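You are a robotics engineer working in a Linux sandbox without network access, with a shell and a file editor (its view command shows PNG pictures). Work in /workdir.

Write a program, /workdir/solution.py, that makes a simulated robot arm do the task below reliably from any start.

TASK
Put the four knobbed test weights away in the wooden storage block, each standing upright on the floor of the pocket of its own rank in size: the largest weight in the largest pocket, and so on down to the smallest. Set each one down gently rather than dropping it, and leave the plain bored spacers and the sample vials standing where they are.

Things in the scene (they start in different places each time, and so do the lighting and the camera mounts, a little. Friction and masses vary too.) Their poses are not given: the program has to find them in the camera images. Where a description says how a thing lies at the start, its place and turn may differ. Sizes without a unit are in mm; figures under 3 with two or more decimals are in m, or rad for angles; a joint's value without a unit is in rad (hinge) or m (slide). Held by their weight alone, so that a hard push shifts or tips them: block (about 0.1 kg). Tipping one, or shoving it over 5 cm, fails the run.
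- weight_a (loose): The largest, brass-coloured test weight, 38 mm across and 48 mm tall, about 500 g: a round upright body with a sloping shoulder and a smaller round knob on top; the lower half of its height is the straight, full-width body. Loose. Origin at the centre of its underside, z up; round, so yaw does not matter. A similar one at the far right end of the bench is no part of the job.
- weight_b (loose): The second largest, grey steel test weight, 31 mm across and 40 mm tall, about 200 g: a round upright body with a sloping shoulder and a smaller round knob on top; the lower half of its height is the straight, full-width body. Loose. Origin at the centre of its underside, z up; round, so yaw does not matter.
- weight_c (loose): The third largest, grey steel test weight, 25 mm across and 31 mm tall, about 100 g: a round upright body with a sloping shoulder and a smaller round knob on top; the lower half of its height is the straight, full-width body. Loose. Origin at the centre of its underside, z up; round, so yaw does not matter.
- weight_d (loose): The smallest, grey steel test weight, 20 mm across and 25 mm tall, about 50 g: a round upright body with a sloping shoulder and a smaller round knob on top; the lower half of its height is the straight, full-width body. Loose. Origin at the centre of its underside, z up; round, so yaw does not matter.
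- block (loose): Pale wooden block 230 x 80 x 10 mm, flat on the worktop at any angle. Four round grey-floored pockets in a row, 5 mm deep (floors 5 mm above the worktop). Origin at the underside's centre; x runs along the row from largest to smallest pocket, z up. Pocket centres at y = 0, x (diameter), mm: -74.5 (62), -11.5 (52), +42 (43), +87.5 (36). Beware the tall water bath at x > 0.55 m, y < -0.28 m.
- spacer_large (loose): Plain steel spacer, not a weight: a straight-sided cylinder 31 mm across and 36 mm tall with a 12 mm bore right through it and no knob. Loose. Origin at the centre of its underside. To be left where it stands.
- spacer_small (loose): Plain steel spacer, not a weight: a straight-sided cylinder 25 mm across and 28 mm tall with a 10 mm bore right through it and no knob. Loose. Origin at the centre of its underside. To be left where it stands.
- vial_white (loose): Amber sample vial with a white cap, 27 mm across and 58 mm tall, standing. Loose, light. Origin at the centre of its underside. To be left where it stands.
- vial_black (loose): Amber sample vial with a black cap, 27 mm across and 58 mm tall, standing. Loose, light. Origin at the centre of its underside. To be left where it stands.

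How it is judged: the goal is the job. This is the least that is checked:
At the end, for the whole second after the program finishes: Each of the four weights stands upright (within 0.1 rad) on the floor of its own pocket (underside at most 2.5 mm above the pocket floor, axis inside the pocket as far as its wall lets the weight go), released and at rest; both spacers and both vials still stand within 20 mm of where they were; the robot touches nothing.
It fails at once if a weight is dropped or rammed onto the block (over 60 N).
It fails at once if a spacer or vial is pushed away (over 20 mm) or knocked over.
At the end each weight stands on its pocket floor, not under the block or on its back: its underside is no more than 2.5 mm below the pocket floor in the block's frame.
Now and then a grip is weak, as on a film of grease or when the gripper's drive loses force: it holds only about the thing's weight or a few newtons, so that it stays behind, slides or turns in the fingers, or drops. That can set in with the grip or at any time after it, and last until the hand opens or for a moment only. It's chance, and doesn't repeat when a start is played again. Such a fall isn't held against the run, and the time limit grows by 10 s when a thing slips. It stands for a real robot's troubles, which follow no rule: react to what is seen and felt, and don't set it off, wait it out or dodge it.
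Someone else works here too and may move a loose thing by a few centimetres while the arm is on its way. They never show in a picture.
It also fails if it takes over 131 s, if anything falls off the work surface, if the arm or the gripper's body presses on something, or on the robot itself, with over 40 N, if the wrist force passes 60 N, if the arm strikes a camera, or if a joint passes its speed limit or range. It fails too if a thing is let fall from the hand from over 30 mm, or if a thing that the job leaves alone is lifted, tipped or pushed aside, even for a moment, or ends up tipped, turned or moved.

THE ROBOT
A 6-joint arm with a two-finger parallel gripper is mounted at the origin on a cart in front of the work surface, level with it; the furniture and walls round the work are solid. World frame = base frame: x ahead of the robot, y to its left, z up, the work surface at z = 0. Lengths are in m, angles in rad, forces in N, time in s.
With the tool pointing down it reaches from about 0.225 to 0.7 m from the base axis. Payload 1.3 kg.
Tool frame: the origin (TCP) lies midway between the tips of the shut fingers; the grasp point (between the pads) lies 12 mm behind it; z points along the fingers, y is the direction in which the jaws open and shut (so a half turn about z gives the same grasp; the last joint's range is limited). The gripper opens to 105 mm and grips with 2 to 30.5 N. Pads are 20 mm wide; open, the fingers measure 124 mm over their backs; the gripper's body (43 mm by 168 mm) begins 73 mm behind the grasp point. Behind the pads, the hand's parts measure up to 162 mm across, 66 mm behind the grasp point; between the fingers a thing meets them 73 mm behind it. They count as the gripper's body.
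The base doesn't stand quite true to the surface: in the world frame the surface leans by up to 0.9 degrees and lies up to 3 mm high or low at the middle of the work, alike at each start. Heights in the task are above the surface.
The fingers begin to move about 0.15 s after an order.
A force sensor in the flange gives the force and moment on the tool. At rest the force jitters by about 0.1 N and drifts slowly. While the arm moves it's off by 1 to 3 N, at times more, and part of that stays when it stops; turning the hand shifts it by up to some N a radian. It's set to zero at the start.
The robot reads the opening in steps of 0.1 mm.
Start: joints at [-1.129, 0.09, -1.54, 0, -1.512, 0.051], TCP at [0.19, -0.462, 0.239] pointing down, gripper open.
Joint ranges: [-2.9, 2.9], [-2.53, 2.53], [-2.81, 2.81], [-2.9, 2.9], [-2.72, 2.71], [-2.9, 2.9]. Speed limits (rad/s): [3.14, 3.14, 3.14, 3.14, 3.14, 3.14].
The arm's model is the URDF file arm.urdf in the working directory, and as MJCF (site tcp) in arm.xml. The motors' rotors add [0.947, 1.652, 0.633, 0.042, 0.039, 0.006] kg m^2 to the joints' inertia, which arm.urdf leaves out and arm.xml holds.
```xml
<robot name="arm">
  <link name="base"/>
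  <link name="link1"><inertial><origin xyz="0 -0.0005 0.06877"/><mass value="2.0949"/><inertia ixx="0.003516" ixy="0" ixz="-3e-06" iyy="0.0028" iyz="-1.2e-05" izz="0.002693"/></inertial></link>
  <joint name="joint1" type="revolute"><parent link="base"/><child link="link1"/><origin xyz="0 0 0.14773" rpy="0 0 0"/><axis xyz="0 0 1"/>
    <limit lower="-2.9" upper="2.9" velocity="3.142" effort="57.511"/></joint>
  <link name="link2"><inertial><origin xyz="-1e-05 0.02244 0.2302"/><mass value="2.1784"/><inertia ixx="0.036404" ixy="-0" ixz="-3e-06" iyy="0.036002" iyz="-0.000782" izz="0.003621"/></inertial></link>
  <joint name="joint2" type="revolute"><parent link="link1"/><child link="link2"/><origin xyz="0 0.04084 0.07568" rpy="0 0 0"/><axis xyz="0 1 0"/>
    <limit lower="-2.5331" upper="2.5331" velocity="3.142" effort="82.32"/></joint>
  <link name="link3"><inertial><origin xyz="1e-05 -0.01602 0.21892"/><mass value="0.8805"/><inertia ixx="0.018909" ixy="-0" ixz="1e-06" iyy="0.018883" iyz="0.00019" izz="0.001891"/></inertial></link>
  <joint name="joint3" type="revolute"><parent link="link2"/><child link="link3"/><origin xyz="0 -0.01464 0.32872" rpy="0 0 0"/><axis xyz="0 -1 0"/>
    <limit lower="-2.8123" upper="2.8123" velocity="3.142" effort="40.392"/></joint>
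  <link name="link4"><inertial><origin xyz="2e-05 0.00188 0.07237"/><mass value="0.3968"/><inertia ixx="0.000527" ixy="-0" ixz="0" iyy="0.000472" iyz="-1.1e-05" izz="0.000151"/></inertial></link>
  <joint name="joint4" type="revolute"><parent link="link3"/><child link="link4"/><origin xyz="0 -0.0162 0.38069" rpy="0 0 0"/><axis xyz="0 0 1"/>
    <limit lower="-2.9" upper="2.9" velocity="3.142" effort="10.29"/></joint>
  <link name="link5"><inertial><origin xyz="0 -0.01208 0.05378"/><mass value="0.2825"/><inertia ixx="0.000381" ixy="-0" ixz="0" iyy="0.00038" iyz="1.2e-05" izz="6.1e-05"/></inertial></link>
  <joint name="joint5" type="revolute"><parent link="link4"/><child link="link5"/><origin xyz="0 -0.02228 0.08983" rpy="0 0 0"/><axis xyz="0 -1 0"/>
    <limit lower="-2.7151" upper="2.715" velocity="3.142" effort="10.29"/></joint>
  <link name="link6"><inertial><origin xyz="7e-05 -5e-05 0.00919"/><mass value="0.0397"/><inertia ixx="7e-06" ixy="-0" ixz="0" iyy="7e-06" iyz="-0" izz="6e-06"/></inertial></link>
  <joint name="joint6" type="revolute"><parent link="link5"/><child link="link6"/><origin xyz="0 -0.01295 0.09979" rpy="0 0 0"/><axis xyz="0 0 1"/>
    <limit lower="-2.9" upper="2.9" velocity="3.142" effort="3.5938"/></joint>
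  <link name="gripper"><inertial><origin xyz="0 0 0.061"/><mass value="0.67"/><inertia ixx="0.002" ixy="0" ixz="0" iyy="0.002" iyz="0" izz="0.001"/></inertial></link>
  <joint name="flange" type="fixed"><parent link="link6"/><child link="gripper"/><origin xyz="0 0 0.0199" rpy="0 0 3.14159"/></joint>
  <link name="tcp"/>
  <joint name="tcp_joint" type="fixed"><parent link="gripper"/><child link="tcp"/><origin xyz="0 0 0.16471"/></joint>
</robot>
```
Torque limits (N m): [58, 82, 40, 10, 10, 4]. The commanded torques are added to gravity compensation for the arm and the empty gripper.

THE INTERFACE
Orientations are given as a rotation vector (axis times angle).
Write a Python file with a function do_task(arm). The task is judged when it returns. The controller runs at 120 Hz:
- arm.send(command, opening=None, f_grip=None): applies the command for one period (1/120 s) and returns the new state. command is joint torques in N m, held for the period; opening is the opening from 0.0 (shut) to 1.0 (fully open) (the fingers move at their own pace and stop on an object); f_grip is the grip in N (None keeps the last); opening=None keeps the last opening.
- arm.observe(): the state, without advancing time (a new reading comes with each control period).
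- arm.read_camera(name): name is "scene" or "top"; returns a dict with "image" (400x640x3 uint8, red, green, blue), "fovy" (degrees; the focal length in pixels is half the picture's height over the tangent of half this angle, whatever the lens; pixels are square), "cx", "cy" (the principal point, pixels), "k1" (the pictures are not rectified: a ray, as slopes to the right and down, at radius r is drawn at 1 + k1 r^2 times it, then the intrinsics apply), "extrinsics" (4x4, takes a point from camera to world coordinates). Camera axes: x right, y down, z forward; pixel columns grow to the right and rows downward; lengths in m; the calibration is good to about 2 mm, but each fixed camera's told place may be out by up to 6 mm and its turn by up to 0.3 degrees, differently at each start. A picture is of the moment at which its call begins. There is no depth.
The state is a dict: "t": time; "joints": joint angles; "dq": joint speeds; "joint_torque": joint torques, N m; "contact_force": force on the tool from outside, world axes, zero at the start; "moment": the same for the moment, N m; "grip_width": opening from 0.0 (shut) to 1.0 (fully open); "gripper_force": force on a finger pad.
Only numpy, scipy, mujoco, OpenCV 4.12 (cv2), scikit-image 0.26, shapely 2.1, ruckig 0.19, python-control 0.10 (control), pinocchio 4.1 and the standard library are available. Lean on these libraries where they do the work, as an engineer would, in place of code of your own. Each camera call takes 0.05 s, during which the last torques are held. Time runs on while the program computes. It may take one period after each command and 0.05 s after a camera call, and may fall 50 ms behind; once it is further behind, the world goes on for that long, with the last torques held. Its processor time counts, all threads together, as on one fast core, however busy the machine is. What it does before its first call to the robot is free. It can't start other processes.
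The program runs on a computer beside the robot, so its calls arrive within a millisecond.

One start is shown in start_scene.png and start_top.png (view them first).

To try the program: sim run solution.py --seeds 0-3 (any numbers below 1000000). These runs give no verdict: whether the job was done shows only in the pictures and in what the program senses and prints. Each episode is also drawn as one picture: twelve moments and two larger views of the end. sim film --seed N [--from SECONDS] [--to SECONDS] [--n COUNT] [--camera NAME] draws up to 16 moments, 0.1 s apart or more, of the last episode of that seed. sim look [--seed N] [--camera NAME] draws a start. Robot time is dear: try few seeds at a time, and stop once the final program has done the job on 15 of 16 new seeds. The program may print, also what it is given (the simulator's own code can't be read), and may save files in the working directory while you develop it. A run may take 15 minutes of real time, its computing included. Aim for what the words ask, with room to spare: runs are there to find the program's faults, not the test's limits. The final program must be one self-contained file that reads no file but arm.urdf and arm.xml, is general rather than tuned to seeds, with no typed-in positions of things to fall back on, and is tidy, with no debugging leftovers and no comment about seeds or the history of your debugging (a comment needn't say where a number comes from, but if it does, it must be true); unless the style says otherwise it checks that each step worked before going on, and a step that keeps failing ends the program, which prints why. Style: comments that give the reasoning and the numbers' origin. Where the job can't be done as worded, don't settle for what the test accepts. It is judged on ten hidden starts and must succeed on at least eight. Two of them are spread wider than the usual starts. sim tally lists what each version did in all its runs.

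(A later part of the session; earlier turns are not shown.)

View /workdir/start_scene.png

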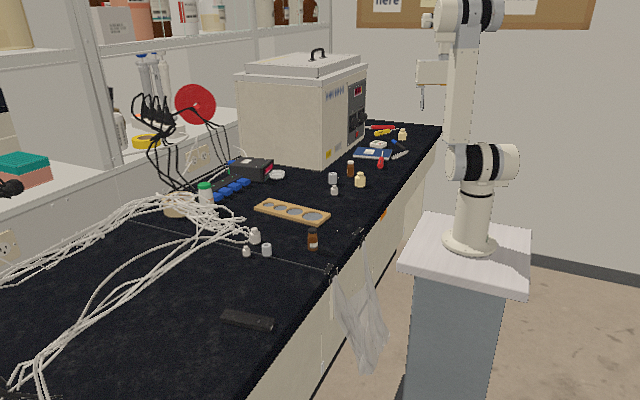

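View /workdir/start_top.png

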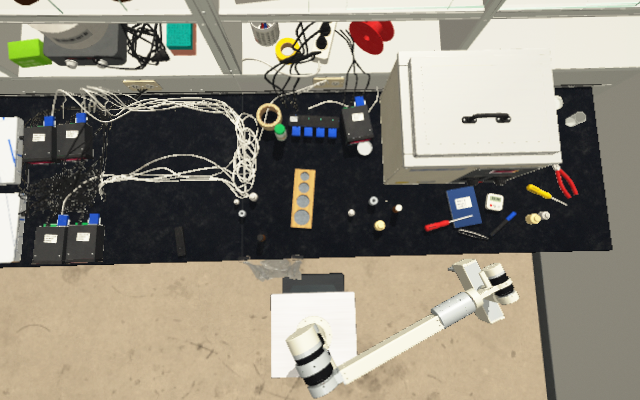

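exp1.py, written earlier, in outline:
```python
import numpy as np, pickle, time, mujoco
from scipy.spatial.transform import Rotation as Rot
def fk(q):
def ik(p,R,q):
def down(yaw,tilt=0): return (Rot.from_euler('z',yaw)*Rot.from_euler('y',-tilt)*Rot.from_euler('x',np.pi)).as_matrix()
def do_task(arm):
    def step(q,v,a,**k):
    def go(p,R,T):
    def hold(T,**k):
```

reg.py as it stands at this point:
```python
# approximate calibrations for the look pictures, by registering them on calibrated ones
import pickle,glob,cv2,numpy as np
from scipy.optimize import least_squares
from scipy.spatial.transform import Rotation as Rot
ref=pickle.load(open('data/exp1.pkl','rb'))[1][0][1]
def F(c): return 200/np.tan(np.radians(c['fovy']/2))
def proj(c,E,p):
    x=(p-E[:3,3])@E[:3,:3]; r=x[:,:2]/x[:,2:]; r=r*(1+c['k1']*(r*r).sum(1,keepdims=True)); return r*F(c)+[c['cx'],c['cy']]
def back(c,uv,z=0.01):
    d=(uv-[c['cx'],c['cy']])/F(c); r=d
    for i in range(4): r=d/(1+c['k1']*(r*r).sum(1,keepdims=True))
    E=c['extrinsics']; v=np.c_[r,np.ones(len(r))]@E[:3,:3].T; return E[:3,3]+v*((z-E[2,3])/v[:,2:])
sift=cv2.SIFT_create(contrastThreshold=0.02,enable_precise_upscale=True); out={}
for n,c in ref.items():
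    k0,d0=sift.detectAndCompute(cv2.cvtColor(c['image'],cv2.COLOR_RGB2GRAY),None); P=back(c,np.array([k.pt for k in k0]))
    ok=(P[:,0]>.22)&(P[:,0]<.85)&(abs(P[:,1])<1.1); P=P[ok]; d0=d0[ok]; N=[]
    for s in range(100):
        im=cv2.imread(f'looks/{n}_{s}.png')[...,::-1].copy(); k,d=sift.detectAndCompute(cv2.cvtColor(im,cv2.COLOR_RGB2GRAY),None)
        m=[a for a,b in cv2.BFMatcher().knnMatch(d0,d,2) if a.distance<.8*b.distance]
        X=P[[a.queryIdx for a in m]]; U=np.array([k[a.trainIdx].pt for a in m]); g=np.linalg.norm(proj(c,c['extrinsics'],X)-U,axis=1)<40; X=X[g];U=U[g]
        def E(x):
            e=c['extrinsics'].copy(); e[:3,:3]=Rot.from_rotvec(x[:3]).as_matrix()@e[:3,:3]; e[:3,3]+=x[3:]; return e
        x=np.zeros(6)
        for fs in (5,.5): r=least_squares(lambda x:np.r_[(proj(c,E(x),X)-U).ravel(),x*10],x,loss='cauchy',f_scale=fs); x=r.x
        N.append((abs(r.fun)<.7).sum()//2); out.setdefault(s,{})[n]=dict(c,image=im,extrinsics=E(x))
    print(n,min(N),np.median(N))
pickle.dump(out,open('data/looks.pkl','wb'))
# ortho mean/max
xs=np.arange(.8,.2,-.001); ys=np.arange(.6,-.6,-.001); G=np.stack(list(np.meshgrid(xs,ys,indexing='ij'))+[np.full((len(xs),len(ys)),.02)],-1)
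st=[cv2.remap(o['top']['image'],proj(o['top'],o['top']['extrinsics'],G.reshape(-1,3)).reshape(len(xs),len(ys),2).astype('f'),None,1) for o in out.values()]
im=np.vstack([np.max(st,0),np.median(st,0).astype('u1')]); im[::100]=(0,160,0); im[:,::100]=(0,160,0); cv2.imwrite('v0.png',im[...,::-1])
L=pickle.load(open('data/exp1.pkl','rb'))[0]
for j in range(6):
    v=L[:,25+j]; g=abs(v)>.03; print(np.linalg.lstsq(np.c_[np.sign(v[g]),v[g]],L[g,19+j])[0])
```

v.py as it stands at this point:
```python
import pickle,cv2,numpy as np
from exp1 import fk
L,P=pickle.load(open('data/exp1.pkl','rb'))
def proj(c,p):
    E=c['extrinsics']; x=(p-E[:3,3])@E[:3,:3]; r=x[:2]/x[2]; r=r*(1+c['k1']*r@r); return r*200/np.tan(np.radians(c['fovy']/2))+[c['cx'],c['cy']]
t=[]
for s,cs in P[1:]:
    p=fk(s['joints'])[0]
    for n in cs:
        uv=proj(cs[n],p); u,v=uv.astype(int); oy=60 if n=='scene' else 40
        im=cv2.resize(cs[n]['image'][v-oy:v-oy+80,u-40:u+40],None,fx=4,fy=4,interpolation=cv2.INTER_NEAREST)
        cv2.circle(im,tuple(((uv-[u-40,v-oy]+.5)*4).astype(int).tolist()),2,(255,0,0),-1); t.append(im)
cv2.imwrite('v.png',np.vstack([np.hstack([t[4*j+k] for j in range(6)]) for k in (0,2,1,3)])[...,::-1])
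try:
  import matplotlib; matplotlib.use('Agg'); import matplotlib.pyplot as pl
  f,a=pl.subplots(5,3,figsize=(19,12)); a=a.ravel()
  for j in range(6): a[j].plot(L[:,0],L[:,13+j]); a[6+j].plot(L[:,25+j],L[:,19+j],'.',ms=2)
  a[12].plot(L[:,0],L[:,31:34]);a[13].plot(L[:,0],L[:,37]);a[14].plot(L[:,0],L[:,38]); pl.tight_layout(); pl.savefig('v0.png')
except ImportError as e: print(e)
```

```bash
cd /workdir; cat > p1.py <<'E'
"""Put four test weights away in the pockets of their storage block.

The top camera is first calibrated against the robot's own hand.  Then, until
every weight is seen standing in its pocket: survey the bench by fitting models
of the things to both cameras' pictures, pick up one weight, carry it round the
other things, and lower it into its pocket until the floor is felt.

Units are m, rad, N and s.  "Height" means above the work surface, "z" is in
the world frame.  Sizes are from the task sheet unless a comment says otherwise.
"""
from dataclasses import dataclass, replace

import cv2
import mujoco
import numpy as np
import shapely
from scipy import ndimage
from scipy.interpolate import CubicSpline
from scipy.optimize import least_squares, linear_sum_assignment
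from scipy.spatial.transform import Rotation
from skimage.graph import MCP_Geometric

# ------------------------------------------------------------------ the things


@dataclass(frozen=True)
class Kind:
    name: str
    radius: float
    height: float
    mass: float = 0.0
    bore: float = 0.0  # radius


WEIGHTS = [Kind("weight_a", 0.019, 0.048, mass=0.5), Kind("weight_b", 0.0155, 0.040, mass=0.2),
           Kind("weight_c", 0.0125, 0.031, mass=0.1), Kind("weight_d", 0.010, 0.025, mass=0.05)]
SPACERS = [Kind("spacer_large", 0.0155, 0.036, bore=0.006),
           Kind("spacer_small", 0.0125, 0.028, bore=0.005)]
VIALS = [Kind("vial_white", 0.0135, 0.058), Kind("vial_black", 0.0135, 0.058)]
KINDS = WEIGHTS + SPACERS + VIALS

BLOCK_BOX = np.array([[-0.115, -0.040, 0.0], [0.115, 0.040, 0.010]])
BLOCK_TOP, POCKET_FLOOR = 0.010, 0.005
POCKET_X = dict(zip(WEIGHTS, (-0.0745, -0.0115, 0.042, 0.0875)))
POCKET_RADIUS = dict(zip(WEIGHTS, (0.031, 0.026, 0.0215, 0.018)))

BATH = shapely.box(0.55, -1.0, 1.1, -0.28)
# The bench within the arm's reach; its front edge is at x = 0.283 in the pictures.
WORK_AREA = (shapely.box(0.292, -0.50, 0.75, 0.50) & shapely.Point(0, 0).buffer(0.72)) - BATH

# The hand, in the tool frame.
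STROKE, PAD_WIDTH = 0.105, 0.020
FINGER_THICKNESS = (0.124 - STROKE) / 2
HAND_BOX = np.array([[-0.0215, -0.084, -0.155], [0.0215, 0.084, -0.085]])  # depth: from pictures


class Setback(Exception):
    """A step did not work, but can be tried again after a fresh look."""


class Failure(Exception):
    """The job cannot go on."""


def unit(angle):
    return np.stack([np.cos(angle), np.sin(angle)], axis=-1)


def wrap(angle):
    return (angle + np.pi) % (2 * np.pi) - np.pi


def bearing(xy):
    return np.arctan2(xy[1], xy[0])


def corners(box):
    return np.stack(np.meshgrid(*box.T), axis=-1).reshape(-1, 3)


class Surface:
    """The work surface's plane, estimated from the fingertips' touches."""

    MIDDLE = np.array([0.45, 0.0])

    def __init__(self):
        # Prior from the task sheet: up to 3 mm high or low, leaning up to 0.9 degrees.
        self.rows = list(np.diag(1 / np.array([0.002, 0.008, 0.008])))
        self.values = [0.0] * 3
        self.plane = np.zeros(3)

    def add_touch(self, point, sigma=0.0005):
        self.rows.append(np.r_[1.0, point[:2] - self.MIDDLE] / sigma)
        self.values.append(point[2] / sigma)
        self.plane = np.linalg.lstsq(np.array(self.rows), np.array(self.values), rcond=None)[0]

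    def point(self, xy, height=0.0):
        z = self.plane[0] + (xy - self.MIDDLE) @ self.plane[1:] + height
        return np.concatenate([xy, np.asarray(z)[..., None]], axis=-1)


@dataclass
class Block:
    xy: np.ndarray
    angle: float

    @property
    def rotation(self):
        return Rotation.from_rotvec([0, 0, self.angle]).as_matrix()

    @property
    def footprint(self):
        return shapely.MultiPoint((corners(BLOCK_BOX) @ self.rotation.T)[:, :2] + self.xy).convex_hull

    def pocket(self, kind):
        return self.xy + POCKET_X[kind] * unit(self.angle)

    def to_world(self, points, surface):
        return points @ self.rotation.T + surface.point(self.xy)

    def height_at(self, xy):
        if any(np.linalg.norm(xy - self.pocket(k)) < POCKET_RADIUS[k] for k in WEIGHTS):
            return POCKET_FLOOR
        local = (xy - self.xy) @ self.rotation[:2, :2]
        return BLOCK_TOP if np.all(np.abs(local) < BLOCK_BOX[1, :2]) else 0.0


@dataclass
class Item:
    kind: Kind
    xy: np.ndarray         # of the middle of its axis
    base: float = 0.0      # height of what it rests on
    heading: float = None  # where its knob points if it lies on its side
    score: float = 0.0     # evidence for it in the pictures
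    quality: float = 0.0   # the same per pixel that it covers
    pixel: np.ndarray = None  # of its middle in the scene camera

    @property
    def lying(self):
        return self.heading is not None

    @property
    def middle_height(self):
        return self.base + (self.kind.radius if self.lying else self.kind.height / 2)

    @property
    def footprint(self):
        half_length = self.kind.height / 2 if self.lying else 0.0
        return shapely.Point(self.xy).buffer(np.hypot(self.kind.radius, half_length), 6)


# --------------------------------------------------------------------- cameras


class Camera:
    """A camera's lens and pose.  The told pose is corrected from sightings of known points."""

    def __init__(self, shot):
        self.focal = shot["image"].shape[0] / 2 / np.tan(np.radians(shot["fovy"]) / 2)
        self.centre = np.array([shot["cx"], shot["cy"]])
        self.k1 = shot["k1"]
        self.told = np.array(shot["extrinsics"])
        self.sightings = np.empty((0, 7))
        self._correct(np.zeros(7))

    def _correct(self, correction):
        self.correction = correction
        self.rotation = Rotation.from_rotvec(correction[:3]).as_matrix() @ self.told[:3, :3]
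        self.position = self.told[:3, 3] + correction[3:6]

    def project(self, points):
        local = (points - self.position) @ self.rotation
        ray = local[..., :2] / local[..., 2:]
        return ray * (1 + self.k1 * (ray ** 2).sum(-1, keepdims=True)) * self.focal + self.centre

    def cast(self, pixels, surface, height):
        """Where the pixels' rays pass through a given height, as xy."""
        ray = drawn = (pixels - self.centre) / self.focal
        for _ in range(3):
            ray = drawn / (1 + self.k1 * (ray ** 2).sum(-1, keepdims=True))
        ray = ray @ self.rotation[:, :2].T + self.rotation[:, 2]
        drop = surface.point(self.position[:2], height)[2] - self.position[2]
        reach = drop / (ray[..., 2] - ray[..., :2] @ surface.plane[1:])
        return self.position[:2] + ray[..., :2] * reach[..., None]

    def calibrate(self, points, pixels, normals, keep=True):
        """Refit the pose so that the points appear at the pixels, as measured along the normals."""
        new = np.hstack([points, pixels, normals])
        self.sightings = np.vstack([self.sightings, new]) if keep else new
        points, pixels, normals = np.hsplit(self.sightings, [3, 5])
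        # Turn and place as uncertain as told; the last unknown is how many
        # pixels a bright outline is swollen by glare.
        prior = np.array([0.003] * 3 + [0.004] * 3 + [0.3])

        def residuals(correction):
            self._correct(correction)
            miss = ((self.project(points) - pixels) * normals).sum(1) + correction[6]
            return np.r_[soften(miss / 0.5), correction / prior]

        self._correct(least_squares(residuals, self.correction, x_scale=prior, ftol=1e-4).x)


def soften(residuals):
    """Residuals whose squares are the Cauchy loss, so that priors beside them can stay Gaussian."""
    return np.sign(residuals) * np.sqrt(np.log1p(residuals ** 2))


def fill_hull(canvas, pixels, value):
    hull = cv2.convexHull(np.round(pixels * 16).astype(np.int32))
    cv2.fillConvexPoly(canvas, hull, value, shift=4)


def sample(image, pixels):
    return ndimage.map_coordinates(image, [pixels[..., 1], pixels[..., 0]], np.float32, 1, "nearest")


CIRCLE = unit(np.linspace(0, 2 * np.pi, 24, endpoint=False))
FINE = 6    # supersampling of drawn models
BLUR = 0.6  # the cameras' blur in pixels, judged from edges in the pictures


class View:
    """One camera's picture as brightness and warmth (red less blue), and the part the arm hides."""

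    def __init__(self, camera, image, arm_hulls=()):
        self.camera = camera
        image = image.astype(np.float32)
        self.red = image[..., 0]
        self.bright = image @ np.float32([0.4, 0.5, 0.1])
        self.warmth = image[..., 0] - image[..., 2]
        self.colour = np.dstack([self.bright, self.warmth])
        self.hidden = np.zeros(image.shape[:2], np.uint8)
        for hull in arm_hulls:
            fill_hull(self.hidden, camera.project(hull), 1)
        self.hidden = cv2.dilate(self.hidden, np.ones((7, 7), np.uint8))

    def region(self, area, surface, height):
        """Mask of the visible pixels in which an area at some height appears."""
        mask = np.zeros_like(self.hidden)
        outline = surface.point(np.array(area.segmentize(0.05).exterior.coords), height)
        cv2.fillPoly(mask, [np.round(self.camera.project(outline)).astype(np.int32)], 1)
        return mask > self.hidden

    def bench_colour(self, surface):
        return np.median(self.colour[self.region(WORK_AREA, surface, 0.0)], axis=0)

    def find_edges(self, channel, points, tangents, inside, reach, contrast):
        """Seek each outline point within `reach` pixels, where `channel` falls away from `inside`.

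        Returns a mask of those found, their pixels and the outline's normals.
        """
        pixels = self.camera.project(points)
        along = self.camera.project(points + 0.001 * tangents) - pixels
        normals = along[:, ::-1] * [1, -1] / np.linalg.norm(along, axis=1, keepdims=True)
        normals *= np.sign(((pixels - self.camera.project(inside)) * normals).sum(1))[:, None]
        steps = np.arange(-reach - 1, reach + 1.01, 0.125)
        probes = pixels[:, None] + steps[:, None] * normals[:, None]
        fall = -8 * ndimage.gaussian_filter1d(sample(channel, probes), 5, order=1, mode="nearest")
        offsets = steps[fall.argmax(1)]
        found = (fall.max(1) > contrast) & (np.abs(offsets) < reach)
        found &= sample(self.hidden, probes).max(1) == 0
        return found, pixels + offsets[:, None] * normals, normals


def box_outline(box, eye, spacing=0.005):
    """Points and tangents along the silhouette of a box seen from `eye`, in the box's frame."""
    facing = np.array([eye < box[0], eye > box[1]])
    points, tangents = [], []
    for axis in range(3):
        u, v = (axis + 1) % 3, (axis + 2) % 3
        for i, j in np.ndindex(2, 2):
            if facing[i, u] != facing[j, v]:
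                for s in np.arange(box[0, axis] + spacing, box[1, axis] - spacing / 2, spacing):
                    points.append(np.roll([s, box[i, u], box[j, v]], axis))
                    tangents.append(np.eye(3)[axis])
    return np.array(points), np.array(tangents)


def calibrate_on_hand(view, position, rotation, reach):
    """Correct a camera from the outline of the hand's pale body against the black bench.

    Returns how many outline points agree with the corrected camera.
    """
    camera = view.camera
    points, tangents = box_outline(HAND_BOX, (camera.position - position) @ rotation)
    points = points @ rotation.T + position
    middle = rotation @ HAND_BOX.mean(0) + position
    found, pixels, normals = view.find_edges(view.bright, points, tangents @ rotation.T, middle, reach, 30)
    # A dimly lit side face makes a double edge, so only clean steps from pale to black count.
    found &= (sample(view.bright, pixels + 1.5 * normals) < 70)
    found &= (sample(view.bright, pixels - 1.5 * normals) > 140)
    camera.calibrate(points[found], pixels[found], normals[found])
    miss = ((camera.project(points) - pixels) * normals).sum(1)
    return np.count_nonzero(np.abs(miss[found]) < 0.8)


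# ----------------------------------------------------------- finding the block


def block_edges(view, block, surface, reach):
    """The wood's outline and pocket rims as found in a view: block-frame points, pixels, normals."""
    eye = (view.camera.position - surface.point(block.xy)) @ block.rotation
    points, tangents = box_outline(BLOCK_BOX, eye)
    inside = np.tile(BLOCK_BOX.mean(0), (len(points), 1))
    radial = np.c_[CIRCLE, np.zeros(len(CIRCLE))]
    for kind in WEIGHTS:
        rim = radial * POCKET_RADIUS[kind] + [POCKET_X[kind], 0, 0]
        # The grey floor ends at the near wall's top and at the far wall's foot.
        rim[:, 2] = np.where(((eye - rim) * radial).sum(1) > 0, BLOCK_TOP, POCKET_FLOOR)
        points = np.vstack([points, rim])
        tangents = np.vstack([tangents, np.cross([0, 0, 1], radial)])
        inside = np.vstack([inside, rim + 0.003 * radial])
    found, pixels, normals = view.find_edges(
        view.warmth, block.to_world(points, surface), tangents @ block.rotation.T,
        block.to_world(inside, surface), reach, 10)
    return points[found], pixels[found], normals[found]


def search_block(top, surface):
    """The block's rough pose: its pattern of wood matched at every angle on a map of the bench."""
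    cell, half = 0.004, 34
    xs, ys = np.arange(0.18, 0.86, cell), np.arange(-0.52, 0.52, cell)
    grid = np.stack(np.meshgrid(xs, ys, indexing="ij"), axis=-1)
    pixels = top.camera.project(surface.point(grid, BLOCK_TOP))
    wood = np.clip((sample(top.warmth, pixels) - 35) / 15, -1, 1)
    # Neither the arm, nor white cables lying over the block, nor the tan floor says anything.
    wood[(sample(top.hidden, pixels) > 0) | (grid[..., 0] < WORK_AREA.bounds[0])] = 0
    wood[(wood < 0) & (sample(top.bright, pixels) > 100)] *= 0.5
    local = np.moveaxis(np.mgrid[-half:half + 1, -half:half + 1], 0, -1) * cell
    outside = (np.abs(local) - BLOCK_BOX[1, :2]).max(-1)
    pattern = np.select([outside < 0, outside < 0.010], [1.0, -0.5]).astype(np.float32)
    for kind in WEIGHTS:
        pattern[np.linalg.norm(local - [POCKET_X[kind], 0], axis=-1) < POCKET_RADIUS[kind]] = -1
    best, block = -np.inf, None
    for degrees in range(0, 360, 4):
        turn = cv2.getRotationMatrix2D((half, half), degrees, 1)
        match = cv2.matchTemplate(wood, cv2.warpAffine(pattern, turn, pattern.shape), cv2.TM_CCORR)
        _, score, _, (column, row) = cv2.minMaxLoc(match)
        if score > best:
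            best, block = score, Block(grid[row + half, column + half], np.radians(degrees))
    return block


def fit_block(views, block, surface):
    """Refine the block's pose on its edges.  Also returns how many edge points agree with it."""
    for reach in (2.5, 1.5):
        edges = [(view.camera, *block_edges(view, block, surface, reach)) for view in views]

        def misses(pose):
            trial = Block(pose[:2], pose[2])
            return np.concatenate([((camera.project(trial.to_world(points, surface)) - pixels) * normals).sum(1)
                                   for camera, points, pixels, normals in edges])

        start = np.r_[block.xy, block.angle]
        if len(misses(start)) < 20:
            return block, 0
        fit = least_squares(misses, start, loss="cauchy", f_scale=0.5, x_scale=[0.001, 0.001, 0.01], ftol=1e-4)
        block = Block(fit.x[:2], fit.x[2])
    return block, np.count_nonzero(np.abs(fit.fun) < 0.8)


# ----------------------------------------------------------- finding the items

# Brightness range and warmth range of each finish, wide enough for the lighting seen in the
# pictures.  Faces turned up catch more light than the sides.
FINISHES = {
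    "brass top": [(140, 255), (45, 125)], "brass side": [(80, 235), (35, 100)],
    "steel top": [(140, 255), (-12, 28)], "steel side": [(80, 215), (-15, 25)],
    "amber": [(40, 105), (25, 100)], "black": [(25, 85), (-12, 15)],
}


def sections(kind):
    """An item as a stack of cones: (lower height, radius, upper height, radius, side's and top's finish).

    The proportions of shoulder, knob and cap are read off the pictures.
    """
    r, h = kind.radius, kind.height
    if kind in VIALS:
        cap = ("steel side", "steel top") if kind.name == "vial_white" else ("black", "black")
        return [(0, r, 0.82 * h, 0.95 * r, "amber", "amber"), (0.82 * h, 0.9 * r, h, 0.9 * r, *cap)]
    side, top = ("brass side", "brass top") if kind.name == "weight_a" else ("steel side", "steel top")
    if kind in SPACERS:
        return [(0, r, h, r, side, top)]
    return [(0, r, 0.6 * h, r, side, top), (0.6 * h, r, 0.7 * h, 0.6 * r, top, top),
            (0.7 * h, 0.5 * r, 0.96 * h, 0.58 * r, side, top)]


class Template:
    """How an item looks to a camera: the share of each nearby pixel that each finish covers."""

    def __init__(self, item, camera, surface):
        kind = item.kind
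        middle = surface.point(item.xy, item.middle_height)
        frame = Rotation.from_euler("yz", [np.pi / 2, item.heading]).as_matrix() if item.lying else np.eye(3)
        anchor = camera.project(middle)
        scale = camera.focal / ((middle - camera.position) @ camera.rotation[:, 2])
        half = int(1.1 * scale * np.hypot(kind.radius, kind.height / 2)) + 3
        size = 2 * half + 1

        def ring(height, radius):
            # OpenCV fills half a sample beyond an outline, which is taken off here.
            local = np.c_[CIRCLE * (radius - 0.5 / FINE / scale), np.full(len(CIRCLE), height - kind.height / 2)]
            return (camera.project(local @ frame.T + middle) - anchor + half + 0.5) * FINE - 0.5

        cones = sections(kind)
        finishes = sorted({finish for cone in cones for finish in cone[4:]})
        label = {finish: i + 1 for i, finish in enumerate(finishes)}
        canvas = np.zeros((size * FINE, size * FINE), np.uint8)
        upward = CIRCLE @ frame[2, :2] > 0.45
        for low, low_radius, high, high_radius, side, top in cones:
            rings = np.array([ring(low, low_radius), ring(high, high_radius)])
            fill_hull(canvas, rings.reshape(-1, 2), label[side])
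            fill_hull(canvas, rings[:, upward].reshape(-1, 2) if item.lying else rings[1], label[top])
        if kind.bore:
            mouth, foot = np.zeros_like(canvas), np.zeros_like(canvas)
            fill_hull(mouth, ring(kind.height, kind.bore), 1)
            fill_hull(foot, ring(0, kind.bore), 1)
            canvas[mouth > 0] = label["steel side"]
            canvas[mouth & foot > 0] = 0
        cover = np.dstack([canvas == label[finish] for finish in finishes]).astype(np.float32)
        cover = cv2.GaussianBlur(cv2.resize(cover, (size, size), interpolation=cv2.INTER_AREA), (5, 5), BLUR)
        rows, columns = np.nonzero(cover.sum(-1) > 0.02)
        self.offsets = np.c_[columns, rows] - half
        self.cover = cover[rows, columns]
        self.limits = np.float32([FINISHES[finish] for finish in finishes]).T  # bound, channel, finish


def mismatch(difference):
    """Robust cost of colour differences (channel first); 20 grey levels is a face's own shading."""
    return np.log1p((difference[0] ** 2 + difference[1] ** 2) / np.float32(20 ** 2))


class Evidence:
    """Scores templates in a view by how much better they explain it than bare bench and block do."""

    CLUTTER_COST = 1.0  # of calling a pixel of a big pale patch "cable", hiding whatever is there

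    def __init__(self, view, block, surface):
        self.camera = view.camera
        background = self._background(view, block, surface)
        # Shadows dim the background to about a half.
        dimming = (view.colour * background).sum(-1) / ((background ** 2).sum(-1) + 1)
        shaded = background * np.clip(dimming, 0.5, 1.0)[..., None]
        bare = np.minimum(mismatch((view.colour - background).T), mismatch((view.colour - shaded).T) + 0.7).T
        self.foreground = (bare > 1.0) & (view.hidden == 0)
        pale = self.foreground & (view.bright > background[..., 0] + 60)
        _, labels, stats, _ = cv2.connectedComponentsWithStats(pale.astype(np.uint8))
        self.clutter = pale & (stats[:, 2:4].max(1) > 60)[labels]
        fringe = cv2.dilate(self.clutter.astype(np.uint8), np.ones((3, 3), np.uint8))
        ceiling = np.where((fringe > 0) & (view.warmth < 40), self.CLUTTER_COST, 10) * (view.hidden == 0)
        # Twice the resolution, so that templates can be tried every half pixel.
        layers = np.dstack([view.colour, background, np.minimum(bare, ceiling), ceiling]).astype(np.float32)
        size = (2 * layers.shape[1], 2 * layers.shape[0])
        self.width = size[0]
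        self.layers = np.array([cv2.warpAffine(layer, np.eye(2, 3) * 2, size).ravel() for layer in cv2.split(layers)])

    @staticmethod
    def _background(view, block, surface):
        """The view as it would be with nothing but the empty block on the bench."""
        canvas = np.zeros(np.multiply(view.hidden.shape, 4), np.uint8)
        wood, floor = canvas.copy(), canvas.copy()

        def draw(target, points):
            fill_hull(target, view.camera.project(block.to_world(points, surface)) * 4 + 1.5, 255)

        draw(wood, corners(BLOCK_BOX))
        for kind in WEIGHTS:
            rim = CIRCLE * POCKET_RADIUS[kind] + [POCKET_X[kind], 0]
            draw(canvas, np.c_[rim, np.full(len(rim), BLOCK_TOP)])
            draw(floor, np.c_[rim, np.full(len(rim), POCKET_FLOOR)])
        floor &= canvas
        bench = view.bench_colour(surface)
        background = np.broadcast_to(bench, view.colour.shape).copy()
        for part in (wood & ~floor, floor):
            cover = cv2.resize(part, None, fx=0.25, fy=0.25, interpolation=cv2.INTER_AREA) / np.float32(255)
            cover = cv2.GaussianBlur(cover, (5, 5), BLUR)
            seen = (cover > 0.9) & (view.hidden == 0)
            if seen.any():
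                background += cover[..., None] * (np.median(view.colour[seen], axis=0) - bench)
        return background

    def score(self, template, pixels):
        """The template's score with its middle at each of the pixels."""
        stride = np.array([1, self.width])
        places, back = np.unique(np.round(2 * pixels).astype(int) @ stride, return_inverse=True)
        layers = self.layers.take(places[:, None] + 2 * template.offsets @ stride, axis=1, mode="clip")
        bare, ceiling = layers[4:]
        alpha = template.cover.sum(1)
        own = layers[:2] - (1 - alpha) * layers[2:4]
        colours = np.clip(own @ np.linalg.pinv(template.cover).T, *template.limits[:, :, None])
        cost = np.minimum(mismatch(own - colours @ template.cover.T), ceiling * (1 + 0.3 * alpha))
        return (bare - cost).sum(1)[back].reshape(pixels.shape[:-1])


def lattice(reach):
    steps = np.arange(-reach, reach + 0.1, 0.5)
    return np.stack(np.meshgrid(steps, steps), axis=-1).reshape(-1, 2)


class ItemFinder:
    """Finds and tells apart the eight round items in a pair of views."""

    TOP_WEIGHT = 3.0  # an item covers about a third as many pixels in the top view
    MIN_QUALITY = 0.15

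    def __init__(self, top, scene, block, surface):
        self.block, self.surface = block, surface
        self.top, self.scene = Evidence(top, block, surface), Evidence(scene, block, surface)
        area = top.region(WORK_AREA, surface, 0.02)
        # Opening takes off specks, lone cables and the block's edges; the smallest weight is 5 px wide.
        solid = cv2.morphologyEx(self.top.foreground.astype(np.uint8), cv2.MORPH_CLOSE, np.ones((1, 1), np.uint8))
        solid = (cv2.morphologyEx(solid, cv2.MORPH_OPEN, np.ones((3, 3), np.uint8)) > 0) & area
        self.solid = solid
        count, labels, stats, middles = cv2.connectedComponentsWithStats(solid.astype(np.uint8))
        self.blobs = [middles[i] for i in range(1, count)
                      if stats[i, cv2.CC_STAT_AREA] > 14 and self.top.clutter[labels == i].mean() < 0.2]

    def fit(self, kind, pixel, reach, slack, heading=None):
        """The best place for an item within `reach` pixels of a pixel of the top view.

        The scene camera may disagree about that place by `slack` pixels.
        """
        top, scene, surface = self.top, self.scene, self.surface
        xy = top.camera.cast(pixel, surface, kind.height / 2)
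        item = Item(kind, xy, self.block.height_at(xy), heading)
        from_above = Template(item, top.camera, surface)
        pixels = np.round(pixel) + lattice(reach)
        above = self.TOP_WEIGHT * top.score(from_above, pixels)
        if above.max() <= 0:
            return item
        keep = np.argsort(-above)[:len(above) // 6]
        places = top.camera.cast(pixels[keep], surface, item.middle_height)
        from_side = Template(item, scene.camera, surface)
        side_pixels = scene.camera.project(surface.point(places, item.middle_height))[:, None] + lattice(slack)
        side = scene.score(from_side, side_pixels)
        total = above[keep] + side.max(1)
        best = total.argmax()
        area = self.TOP_WEIGHT * from_above.cover.sum() + from_side.cover.sum()
        # Averaging the places that score nearly as well gets below the half-pixel lattice.
        xy = np.average(places, axis=0, weights=np.exp((total - total[best]) / (0.1 * abs(total[best]) + 1)))
        return replace(item, xy=xy, score=total[best], quality=total[best] / area,
                       pixel=np.round(2 * side_pixels[best, side[best].argmax()]) / 2)

    def in_the_open(self, slack):
        """Share out the kinds among the free-standing blobs and the pockets."""
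        sites = list(self.blobs)
        for kind in WEIGHTS:
            pocket = self.top.camera.project(self.surface.point(self.block.pocket(kind), 0.02))
            if all(np.linalg.norm(pocket - site) > 5 for site in self.blobs):
                sites.append(pocket)
        fits = [[self.fit(kind, site, 2.5, slack) for site in sites] for kind in KINDS]
        self.fits = fits
        scores = [[item.score * (item.quality > self.MIN_QUALITY) for item in row] for row in fits]
        pairs = zip(*linear_sum_assignment(scores, maximize=True))
        return {KINDS[i]: fits[i][j] for i, j in pairs if scores[i][j] > 0}

    def in_the_clutter(self, kind, others):
        """Try an item wherever the top view shows anything unexplained, such as among the cables."""
        pixels = np.argwhere(self.solid)[:, ::-1]
        places = self.top.camera.cast(pixels, self.surface, kind.height / 2)
        free = np.ones(len(pixels), bool)
        for other in others:
            free &= np.linalg.norm(places - other.xy, axis=1) > other.kind.radius + 0.012
        fits = [self.fit(kind, tile, 3.0, 1.0) for tile in np.unique(pixels[free] // 6, axis=0) * 6 + 3]
        fits = [item for item in fits if item.quality > self.MIN_QUALITY
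                and not any(item.footprint.intersects(other.footprint.buffer(-0.003)) for other in others)]
        self.cl = fits
        return max(fits, key=lambda item: item.score, default=None)


def align_scene_camera(scene, block, items, surface, reach):
    """Make the scene camera agree with the top camera about the block and the items."""
    points, pixels, normals = block_edges(scene, block, surface, reach)
    points = block.to_world(points, surface)
    axes = np.tile(np.vstack([np.eye(2), -np.eye(2)]), (2, 1))
    for item in items:
        points = np.vstack([points, np.tile(surface.point(item.xy, item.middle_height), (len(axes), 1))])
        pixels = np.vstack([pixels, np.tile(item.pixel, (len(axes), 1))])
        normals = np.vstack([normals, axes])
    scene.camera.calibrate(points, pixels, normals, keep=False)
E
cat > t1.py <<'E'
import os; os.environ['OMP_NUM_THREADS']=os.environ['OPENBLAS_NUM_THREADS']='1'
import pickle,time,sys
from p1 import *
from multiprocessing import Pool
cv2.setNumThreads(1)
D=pickle.load(open('data/looks.pkl','rb'))
def run(s):
    t=time.process_time(); S=Surface(); top,sc=[View(Camera(D[s][n]),D[s][n]['image']) for n in('top','scene')]
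    b,n=fit_block([top],search_block(top,S),S); t1=time.process_time()
    for r in(5,2): align_scene_camera(sc,b,[],S,r)
    F=ItemFinder(top,sc,b,S); t2=time.process_time(); it=F.in_the_open(2.); t3=time.process_time()
    align_scene_camera(sc,b,it.values(),S,2); msg=''
    for k,i in it.items():
        j=[x is i for x in F.fits[KINDS.index(k)]].index(True); o=max((r[j] for r in F.fits if r[j] is not i),key=lambda x:x.score)
        if o.score>.95*i.score or i.quality<.8: msg+=f' [{k.name} {i.score:.0f} q{i.quality:.2f} vs {o.kind.name} {o.score:.0f}]'
    for k in KINDS:
        if k not in it:
            i=F.in_the_clutter(k,it.values())
            if i: it[k]=i; msg+=f' CL {k.name} {i.score:.0f} q{i.quality:.2f} next {max([x.score for x in F.cl if np.linalg.norm(x.xy-i.xy)>.015],default=0):.0f}'
            else: msg+=' MISSING '+k.name
    ims=[]
    for v,nm,(x0,y0) in((top,'top',(190,135)),(sc,'scene',(170,160))):
        im=cv2.resize(D[s][nm]['image'][y0:y0+135,x0:x0+240],None,fx=2,fy=2,interpolation=cv2.INTER_CUBIC)
        for k,i in it.items():
            p=((v.camera.project(S.point(i.xy,i.middle_height))-[x0,y0]+.5)*2).astype(int); cv2.circle(im,tuple(p.tolist()),1,(255,0,0),-1); cv2.putText(im,k.name.split('_')[1][0].upper() if k in WEIGHTS else k.name[0]+k.name.split('_')[1][0],tuple((p+[9,9]).tolist()),0,.45,(0,255,0))
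        for k in WEIGHTS: cv2.circle(im,tuple(((v.camera.project(S.point(b.pocket(k),.007))-[x0,y0]+.5)*2).astype(int).tolist()),2,(255,0,0),-1)
        cv2.putText(im,str(s),(400,20),0,.6,(255,0,255),2); ims.append(im)
    return s,n,msg,np.round([t1-t,t2-t1,t3-t2,time.process_time()-t3],2),np.hstack(ims),it,b
R=Pool(4).map(run,range(100)); bad=[r for r in R if r[2] or r[1]<160]
for r in bad: print(*r[:4])
print(np.mean([r[3] for r in R],0), sorted(r[1] for r in R)[:10])
for k in KINDS: print(k.name,np.percentile([r[5][k].quality for r in R if k in r[5]],[0,10,50]).round(2))
pickle.dump([(r[5],r[6]) for r in R],open('data/layouts.pkl','wb'))
bad.sort(key=lambda r:-('CL' in r[2] or 'MISS' in r[2] or r[1]<160))
t=[r[4] for r in (bad+R)[:20]]
for k in(0,1): cv2.imwrite(f'v{k}.png',np.vstack([np.hstack(t[10*k+2*i:10*k+2*i+2]) for i in range(5)])[...,::-1])
E
python3 t1.py
cat > t2.py <<'E'
import pickle
from p1 import *
from exp1 import fk
P=pickle.load(open('data/exp1.pkl','rb'))[1]; S=Surface()
c0=Camera(P[0][1]['top']); C=Camera(P[0][1]['top'])
for s,cs in P[1:]:
    p,R,_=fk(s['joints']); c=Camera(cs['top']); n=calibrate_on_hand(View(c,cs['top']['image']),p,R,4); calibrate_on_hand(View(C,cs['top']['image']),p,R,4)
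    u=c0.project(S.point(p[:2])); print(n,len(c.sightings),((c.cast(u,S,0)-p[:2])*1e3).round(1),c.correction[6].round(2),((C.cast(u,S,0)-p[:2])*1e3).round(1),C.correction.round(4))
a=C.sightings; m=((C.project(a[:,:3])-a[:,3:5])*a[:,5:]).sum(1); print(np.percentile(m,[5,25,50,75,95]))
sc=Camera(P[0][1]['scene']); im=cv2.resize(P[0][1]['scene']['image'][30:190,220:400],None,fx=5,fy=5)
for z in np.arange(0,.36,.05): cv2.circle(im,tuple(((sc.project(np.array([.555,-.29,z]))-[220,30])*5).astype(int).tolist()),3,(255,0,0),-1)
cv2.imwrite('v.png',im[...,::-1])
E
python3 t2.py
```

```text
1 218  [spacer_small 804 q4.04 vs spacer_large 1081] [vial_black 420 q1.26 vs vial_white 445] [0.1  0.2  0.23 0.01]
3 218  [spacer_small 767 q3.90 vs spacer_large 957] [vial_black 417 q1.27 vs vial_white 454] [0.1  0.19 0.23 0.01]
4 218  [spacer_small 787 q3.97 vs spacer_large 1047] [vial_black 404 q1.21 vs vial_white 432] [0.1  0.19 0.24 0.01]
5 218  [weight_c 668 q3.88 vs spacer_large 982] [weight_d 468 q4.16 vs weight_c 571] [0.09 0.19 0.23 0.01]
6 217  [vial_black 381 q1.19 vs vial_white 413] [0.09 0.19 0.21 0.01]
7 214  [weight_c 704 q3.93 vs spacer_large 1094] [weight_d 452 q3.88 vs weight_c 634] [0.15 0.36 0.28 0.01]
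8 218  [weight_c 714 q3.08 vs spacer_small 783] [weight_d 473 q4.06 vs weight_c 677] [spacer_small 781 q4.00 vs spacer_large 991] [vial_black 377 q1.15 vs vial_white 414] [0.1  0.17 0.24 0.01]
10 218  [weight_b 954 q3.55 vs spacer_large 1044] [vial_white 659 q2.17 vs weight_b 1016] [vial_black 324 q1.01 vs vial_white 350] [0.09 0.18 0.24 0.01]
11 218  [weight_a 730 q1.76 vs spacer_large 998] [0.11 0.2  0.16 0.01]
12 218  [spacer_small 783 q4.02 vs spacer_large 1084] [vial_black 406 q1.26 vs vial_white 434] [0.1  0.21 0.26 0.01]
13 218  [weight_c 616 q3.38 vs spacer_small 697] [weight_d 482 q4.20 vs weight_c 624] [spacer_small 795 q3.96 vs spacer_large 1048] [vial_black 417 q1.25 vs vial_white 441] [0.08 0.15 0.17 0.01]
15 218  [weight_b 921 q3.28 vs spacer_large 1047] [vial_black 411 q1.21 vs vial_white 445] [0.11 0.24 0.28 0.01]
16 218  [weight_c 680 q3.86 vs spacer_large 1075] [weight_d 478 q4.13 vs weight_c 638] [vial_black 399 q1.22 vs vial_white 427] [0.11 0.2  0.27 0.01]
17 218  [vial_black 381 q1.12 vs vial_white 398] [0.11 0.19 0.32 0.01]
18 189  [weight_c 697 q4.03 vs spacer_large 1076] [weight_d 471 q4.16 vs weight_c 670] [vial_black 414 q1.27 vs vial_white 446] [0.11 0.19 0.31 0.01]
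19 218  [vial_black 420 q1.29 vs vial_white 439] [0.11 0.19 0.25 0.01]
20 218  [weight_b 730 q2.57 vs spacer_large 761] [0.11 0.19 0.3  0.01]
21 218  [weight_b 930 q3.45 vs spacer_large 1061] [weight_c 688 q3.86 vs weight_b 891] [vial_black 376 q1.17 vs vial_white 416] [0.11 0.29 0.29 0.01]
22 215  [weight_d 354 q3.19 vs spacer_small 652] [spacer_small 757 q3.96 vs spacer_large 1017] [0.1  0.18 0.18 0.01]
23 218  [vial_white 554 q1.77 vs spacer_large 1071] [0.08 0.16 0.2  0.01]
24 218  [weight_c 670 q3.75 vs spacer_large 1047] [weight_d 500 q4.29 vs weight_c 696] [0.08 0.16 0.22 0.01]
25 218  [weight_c 679 q3.91 vs spacer_large 999] [vial_black 418 q1.28 vs vial_white 435] [0.08 0.17 0.17 0.01]
26 218  [weight_a 641 q1.58 vs spacer_large 980] [vial_black 379 q1.17 vs vial_white 402] [0.08 0.2  0.24 0.01]
27 218  [spacer_small 784 q4.07 vs spacer_large 1078] [0.09 0.17 0.22 0.01]
28 207  [weight_d 378 q3.24 vs spacer_small 673] [spacer_small 797 q4.03 vs spacer_large 1104] [vial_black 428 q1.30 vs vial_white 461] [0.1  0.18 0.22 0.01]
29 218  [weight_a 728 q1.78 vs spacer_large 1030] [0.09 0.16 0.2  0.01]
30 218  [weight_b 973 q3.57 vs spacer_large 1087] [weight_c 668 q3.75 vs weight_b 788] [vial_black 434 q1.33 vs vial_white 460] [0.08 0.16 0.18 0.01]
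31 218  [spacer_small 789 q4.02 vs spacer_large 1075] [vial_black 409 q1.24 vs vial_white 445] [0.08 0.15 0.17 0.01]
32 218  [weight_d 353 q2.98 vs spacer_small 640] [spacer_small 795 q4.05 vs spacer_large 1071] [vial_black 406 q1.23 vs vial_white 442] [0.08 0.16 0.19 0.01]
33 218  [spacer_small 774 q3.98 vs spacer_large 963] [vial_black 409 q1.24 vs weight_a 511] [0.08 0.17 0.21 0.01]
34 218  [vial_black 393 q1.18 vs vial_white 429] [0.09 0.19 0.21 0.01]
35 218  [vial_black 431 q1.31 vs vial_white 444] [0.08 0.15 0.2  0.01]
36 218  [spacer_small 775 q3.90 vs spacer_large 1060] [0.07 0.15 0.18 0.01]
38 217  [spacer_small 792 q3.97 vs spacer_large 1068] [vial_black 421 q1.26 vs vial_white 462] [0.08 0.16 0.22 0.01]
39 218  [spacer_small 787 q3.98 vs spacer_large 1055] [0.08 0.16 0.19 0.01]
40 218  [spacer_small 818 q4.03 vs spacer_large 977] [0.08 0.16 0.21 0.01]
41 218  [weight_b 878 q3.17 vs spacer_large 988] [vial_black 475 q1.43 vs vial_white 511] [0.08 0.16 0.19 0.01]
42 218  [spacer_small 771 q3.93 vs spacer_large 1029] [vial_black 415 q1.27 vs vial_white 446] [0.09 0.19 0.25 0.01]
43 218  [spacer_small 775 q3.93 vs spacer_large 1072] [0.09 0.19 0.26 0.01]
44 218  [weight_c 706 q4.03 vs spacer_large 1097] [weight_d 511 q4.33 vs weight_c 682] [0.1  0.19 0.23 0.01]
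45 218  [weight_c 720 q3.26 vs spacer_small 780] [spacer_small 797 q4.06 vs spacer_large 1088] [vial_black 450 q1.36 vs vial_white 464] [0.1  0.19 0.21 0.01]
46 218  [vial_black 424 q1.25 vs vial_white 457] [0.09 0.19 0.23 0.01]
47 218  [spacer_small 816 q4.04 vs spacer_large 1011] [0.08 0.15 0.2  0.01]
48 218  [spacer_small 769 q3.99 vs spacer_large 976] [0.08 0.16 0.21 0.01]
49 218  [weight_b 788 q2.81 vs spacer_large 920] [weight_c 691 q3.80 vs weight_b 922] [weight_d 605 q3.68 vs weight_c 815] [vial_black 415 q1.24 vs vial_white 437] [0.11 0.22 0.28 0.01]
52 218  [weight_c 910 q3.60 vs spacer_small 947] [spacer_small 780 q3.98 vs spacer_large 1057] [0.09 0.17 0.25 0.01]
53 218  [vial_black 438 q1.32 vs vial_white 470] [0.09 0.17 0.24 0.01]
54 218  [vial_black 456 q1.42 vs vial_white 495] [0.09 0.17 0.21 0.01]
55 218  [weight_c 710 q4.02 vs spacer_large 1035] [weight_d 480 q4.07 vs weight_c 639] [0.09 0.17 0.21 0.01]
57 218  [weight_c 697 q3.93 vs spacer_large 985] [weight_d 492 q4.31 vs weight_c 687] [vial_black 439 q1.31 vs vial_white 463] [0.08 0.17 0.18 0.01]
58 218  [weight_a 745 q1.83 vs spacer_large 1047] [weight_c 507 q2.86 vs vial_white 497] [vial_black 427 q1.33 vs vial_white 448] [0.08 0.15 0.17 0.01]
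59 218  [vial_black 392 q1.20 vs vial_white 412] [0.08 0.17 0.22 0.01]
60 218  [weight_c 598 q3.32 vs spacer_small 686] [spacer_small 792 q3.98 vs spacer_large 1022] [0.1  0.17 0.17 0.01]
61 218  [weight_d 458 q4.05 vs spacer_large 1083] [0.08 0.17 0.17 0.01]
62 218  [spacer_small 798 q4.04 vs spacer_large 992] [0.08 0.17 0.22 0.01]
63 209  [weight_b 820 q2.95 vs spacer_large 909] [vial_black 429 q1.31 vs vial_white 460] [0.08 0.16 0.18 0.01]
64 218  [weight_a 651 q1.59 vs spacer_large 980] [weight_c 717 q4.07 vs vial_white 757] [vial_black 405 q1.23 vs vial_white 440] [0.08 0.15 0.18 0.01]
65 218  [weight_b 861 q3.08 vs spacer_large 969] [vial_black 444 q1.35 vs vial_white 453] [0.11 0.2  0.18 0.01]
66 214  [weight_b 855 q3.18 vs spacer_large 1007] [vial_black 481 q1.49 vs vial_white 519] [0.08 0.16 0.19 0.01]
67 218  [weight_b 764 q1.95 vs spacer_large 875] [0.08 0.18 0.19 0.01]
68 218  [weight_c 673 q3.92 vs spacer_large 990] [weight_d 460 q4.20 vs weight_c 614] [0.08 0.15 0.2  0.01]
69 218  [vial_black 352 q1.10 vs vial_white 384] [0.08 0.16 0.22 0.01]
70 198  [weight_c 692 q3.96 vs spacer_large 1049] [weight_d 598 q4.17 vs weight_c 822] [0.08 0.16 0.2  0.01]
71 218  [weight_a 714 q1.75 vs spacer_large 1041] [vial_black 458 q1.42 vs vial_white 496] [0.08 0.15 0.2  0.01]
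72 218  [weight_b 966 q3.58 vs spacer_large 1070] [spacer_small 707 q3.76 vs weight_b 889] [vial_black 425 q1.31 vs vial_white 448] [0.09 0.17 0.19 0.01]
73 218  [weight_a 777 q1.90 vs spacer_large 1068] [vial_black 422 q1.29 vs vial_white 441] [0.09 0.21 0.22 0.01]
74 216  [weight_b 1015 q3.58 vs spacer_large 1136] [weight_d 508 q4.23 vs weight_b 990] [0.09 0.16 0.19 0.01]
75 218  [spacer_small 792 q4.08 vs spacer_large 1083] [0.09 0.17 0.24 0.01]
76 216  [spacer_small 802 q4.02 vs spacer_large 1022] [0.1  0.17 0.19 0.01]
77 218  [weight_a 325 q0.78 vs vial_white 432] [0.1  0.19 0.21 0.01]
78 214  [spacer_small 779 q3.98 vs spacer_large 1005] [vial_black 411 q1.24 vs vial_white 431] [0.09 0.17 0.21 0.01]
79 218  [weight_d 454 q4.02 vs spacer_large 1049] [vial_black 408 q1.23 vs vial_white 435] [0.09 0.17 0.25 0.01]
80 218  [weight_c 700 q3.95 vs spacer_large 1105] [weight_d 494 q4.15 vs weight_c 663] [vial_black 431 q1.28 vs vial_white 450] [0.09 0.17 0.23 0.01]
81 218  [weight_b 954 q3.51 vs spacer_large 1061] [weight_c 717 q4.05 vs weight_b 983] [weight_d 479 q4.20 vs weight_c 665] [vial_black 421 q1.31 vs vial_white 463] [0.09 0.17 0.22 0.01]
82 218  [spacer_small 785 q4.05 vs spacer_large 978] [0.09 0.18 0.26 0.01]
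83 218  [weight_b 891 q3.15 vs spacer_large 1013] [vial_white 687 q2.09 vs weight_b 1007] [vial_black 437 q1.29 vs vial_white 461] [0.09 0.17 0.21 0.01]
84 217  [weight_d 471 q2.95 vs spacer_small 796] [spacer_small 800 q4.00 vs spacer_large 1034] [0.08 0.16 0.2  0.01]
85 218  [weight_c 689 q3.87 vs spacer_large 1095] [weight_d 481 q4.09 vs weight_c 628] [vial_black 414 q1.24 vs vial_white 439] [0.08 0.15 0.21 0.01]
86 218  [weight_d 373 q3.26 vs spacer_small 605] [spacer_small 790 q3.99 vs spacer_large 1073] [vial_black 470 q1.43 vs vial_white 498] [0.09 0.19 0.22 0.01]
87 217  [weight_c 712 q4.09 vs spacer_large 1109] [weight_d 485 q4.34 vs weight_c 663] [vial_black 443 q1.38 vs vial_white 454] [0.09 0.16 0.18 0.01]
88 218  [spacer_small 770 q3.92 vs spacer_large 1074] [vial_black 429 q1.30 vs vial_white 464] [0.1  0.18 0.35 0.01]
89 218  [weight_c 526 q2.90 vs spacer_small 540] [spacer_small 784 q4.02 vs spacer_large 1001] [0.11 0.2  0.23 0.01]
90 218  [vial_black 439 q1.34 vs vial_white 435] [0.09 0.15 0.2  0.01]
91 212  [weight_c 764 q4.27 vs vial_white 730] [0.09 0.16 0.23 0.01]
92 218  [spacer_small 777 q4.00 vs spacer_large 977] [vial_black 401 q1.24 vs vial_white 434] [0.11 0.21 0.28 0.01]
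93 218  [weight_c 645 q3.77 vs spacer_large 1006] [vial_black 429 q1.33 vs vial_white 458] [0.11 0.22 0.24 0.01]
94 218  [vial_black 504 q1.55 vs vial_white 489] [0.11 0.21 0.24 0.01]
95 210  [spacer_small 795 q3.97 vs spacer_large 1078] [0.12 0.21 0.28 0.01]
96 218  [weight_a 684 q1.70 vs spacer_large 988] [0.12 0.26 0.25 0.02]
97 218  [spacer_small 766 q3.93 vs spacer_large 1067] [0.11 0.22 0.2  0.01]
98 218  [spacer_small 752 q3.86 vs spacer_large 1006] [0.09 0.19 0.24 0.01]
99 218  [weight_a 552 q1.38 vs spacer_large 949] [0.08 0.18 0.21 0.01]
[0.0934 0.1847 0.2225 0.0101] [np.int64(189), np.int64(198), np.int64(207), np.int64(209), np.int64(210), np.int64(212), np.int64(214), np.int64(214), np.int64(214), np.int64(215)]
weight_a [0.78 2.91 3.7 ]
weight_b [1.95 3.13 3.46]
weight_c [2.76 3.26 3.63]
weight_d [2.95 3.28 3.74]
spacer_large [2.02 2.88 3.27]
spacer_small [2.69 2.92 3.54]
vial_white [1.77 2.2  2.67]
vial_black [0.96 1.12 1.27]
43 48 [0.1 4.1] -0.28 [0.1 4.1] [ 1.600e-03  0.000e+00  4.000e-04  1.000e-04  1.700e-03 -8.000e-04
 -2.766e-01]
44 45 [0.4 4. ] -0.22 [0.2 4. ] [ 1.800e-03  1.000e-04  1.100e-03  2.000e-04  1.300e-03 -1.200e-03
 -2.379e-01]
59 70 [ 7.1 -2.7] 0.4 [0.3 1.5] [-1.600e-03 -3.000e-04  1.800e-03  1.000e-04  2.300e-03 -8.100e-03
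 -2.295e-01]
58 72 [ 7.1 -2.7] 0.39 [ 6.6 -2.6] [-0.0013 -0.0042 -0.0041  0.0018 -0.0007 -0.0029  0.2616]
75 84 [ 7.1 -0.5] 0.49 [ 8.1 -1.1] [-0.0012 -0.0045 -0.0008  0.0012  0.0006  0.0071  0.5437]
72 80 [ 7.4 -0.4] 0.44 [ 8.2 -0.8] [-1.000e-03 -4.400e-03 -1.000e-04  1.200e-03  5.000e-04  8.700e-03
  5.846e-01]
32 46 [ 5.9 -0.5] 0.16 [7.7 0.5] [-1.600e-03 -4.700e-03 -3.000e-04  9.000e-04  1.200e-03  7.600e-03
  5.655e-01]
38 46 [ 5.9 -0.1] 0.17 [7.8 0.2] [-0.0021 -0.0049 -0.0006  0.0007  0.0016  0.007   0.5522]
28 29 [-2.2 -3.8] -0.1 [7.4 1. ] [-1.600e-03 -5.700e-03  9.000e-04 -5.000e-04  1.200e-03  9.200e-03
  5.725e-01]
27 29 [-2.2 -4. ] -0.19 [7.3 1.2] [-0.0015 -0.0062  0.0015 -0.0011  0.0012  0.0099  0.5794]
68 74 [-0.4  0. ] 0.32 [ 8.3 -1. ] [-0.0044 -0.0079  0.0017 -0.0034  0.0048  0.0091  0.5692]
68 74 [-0.6 -0.1] 0.33 [ 8.3 -1.3] [-0.0073 -0.0097  0.0017 -0.0057  0.0085  0.0078  0.5392]
[-2.77418353 -0.97628108 -0.50323888 -0.25109096  1.46751236]
Traceback (most recent call last):
  File "/workdir/t1.py", line 34, in <module>
    bad.sort(key=lambda r:-('CL' in r[2] or 'MISS' in r[2] or r[1]<160))
    ~~~~~~~~^^^^^^^^^^^^^^^^^^^^^^^^^^^^^^^^^^^^^^^^^^^^^^^^^^^^^^^^^^^^
  File "/workdir/t1.py", line 34, in <lambda>
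    bad.sort(key=lambda r:-('CL' in r[2] or 'MISS' in r[2] or r[1]<160))
                          ^^^^^^^^^^^^^^^^^^^^^^^^^^^^^^^^^^^^^^^^^^^^^
TypeError: The numpy boolean negative, the `-` operator, is not supported, use the `~` operator or the logical_not function instead.
```

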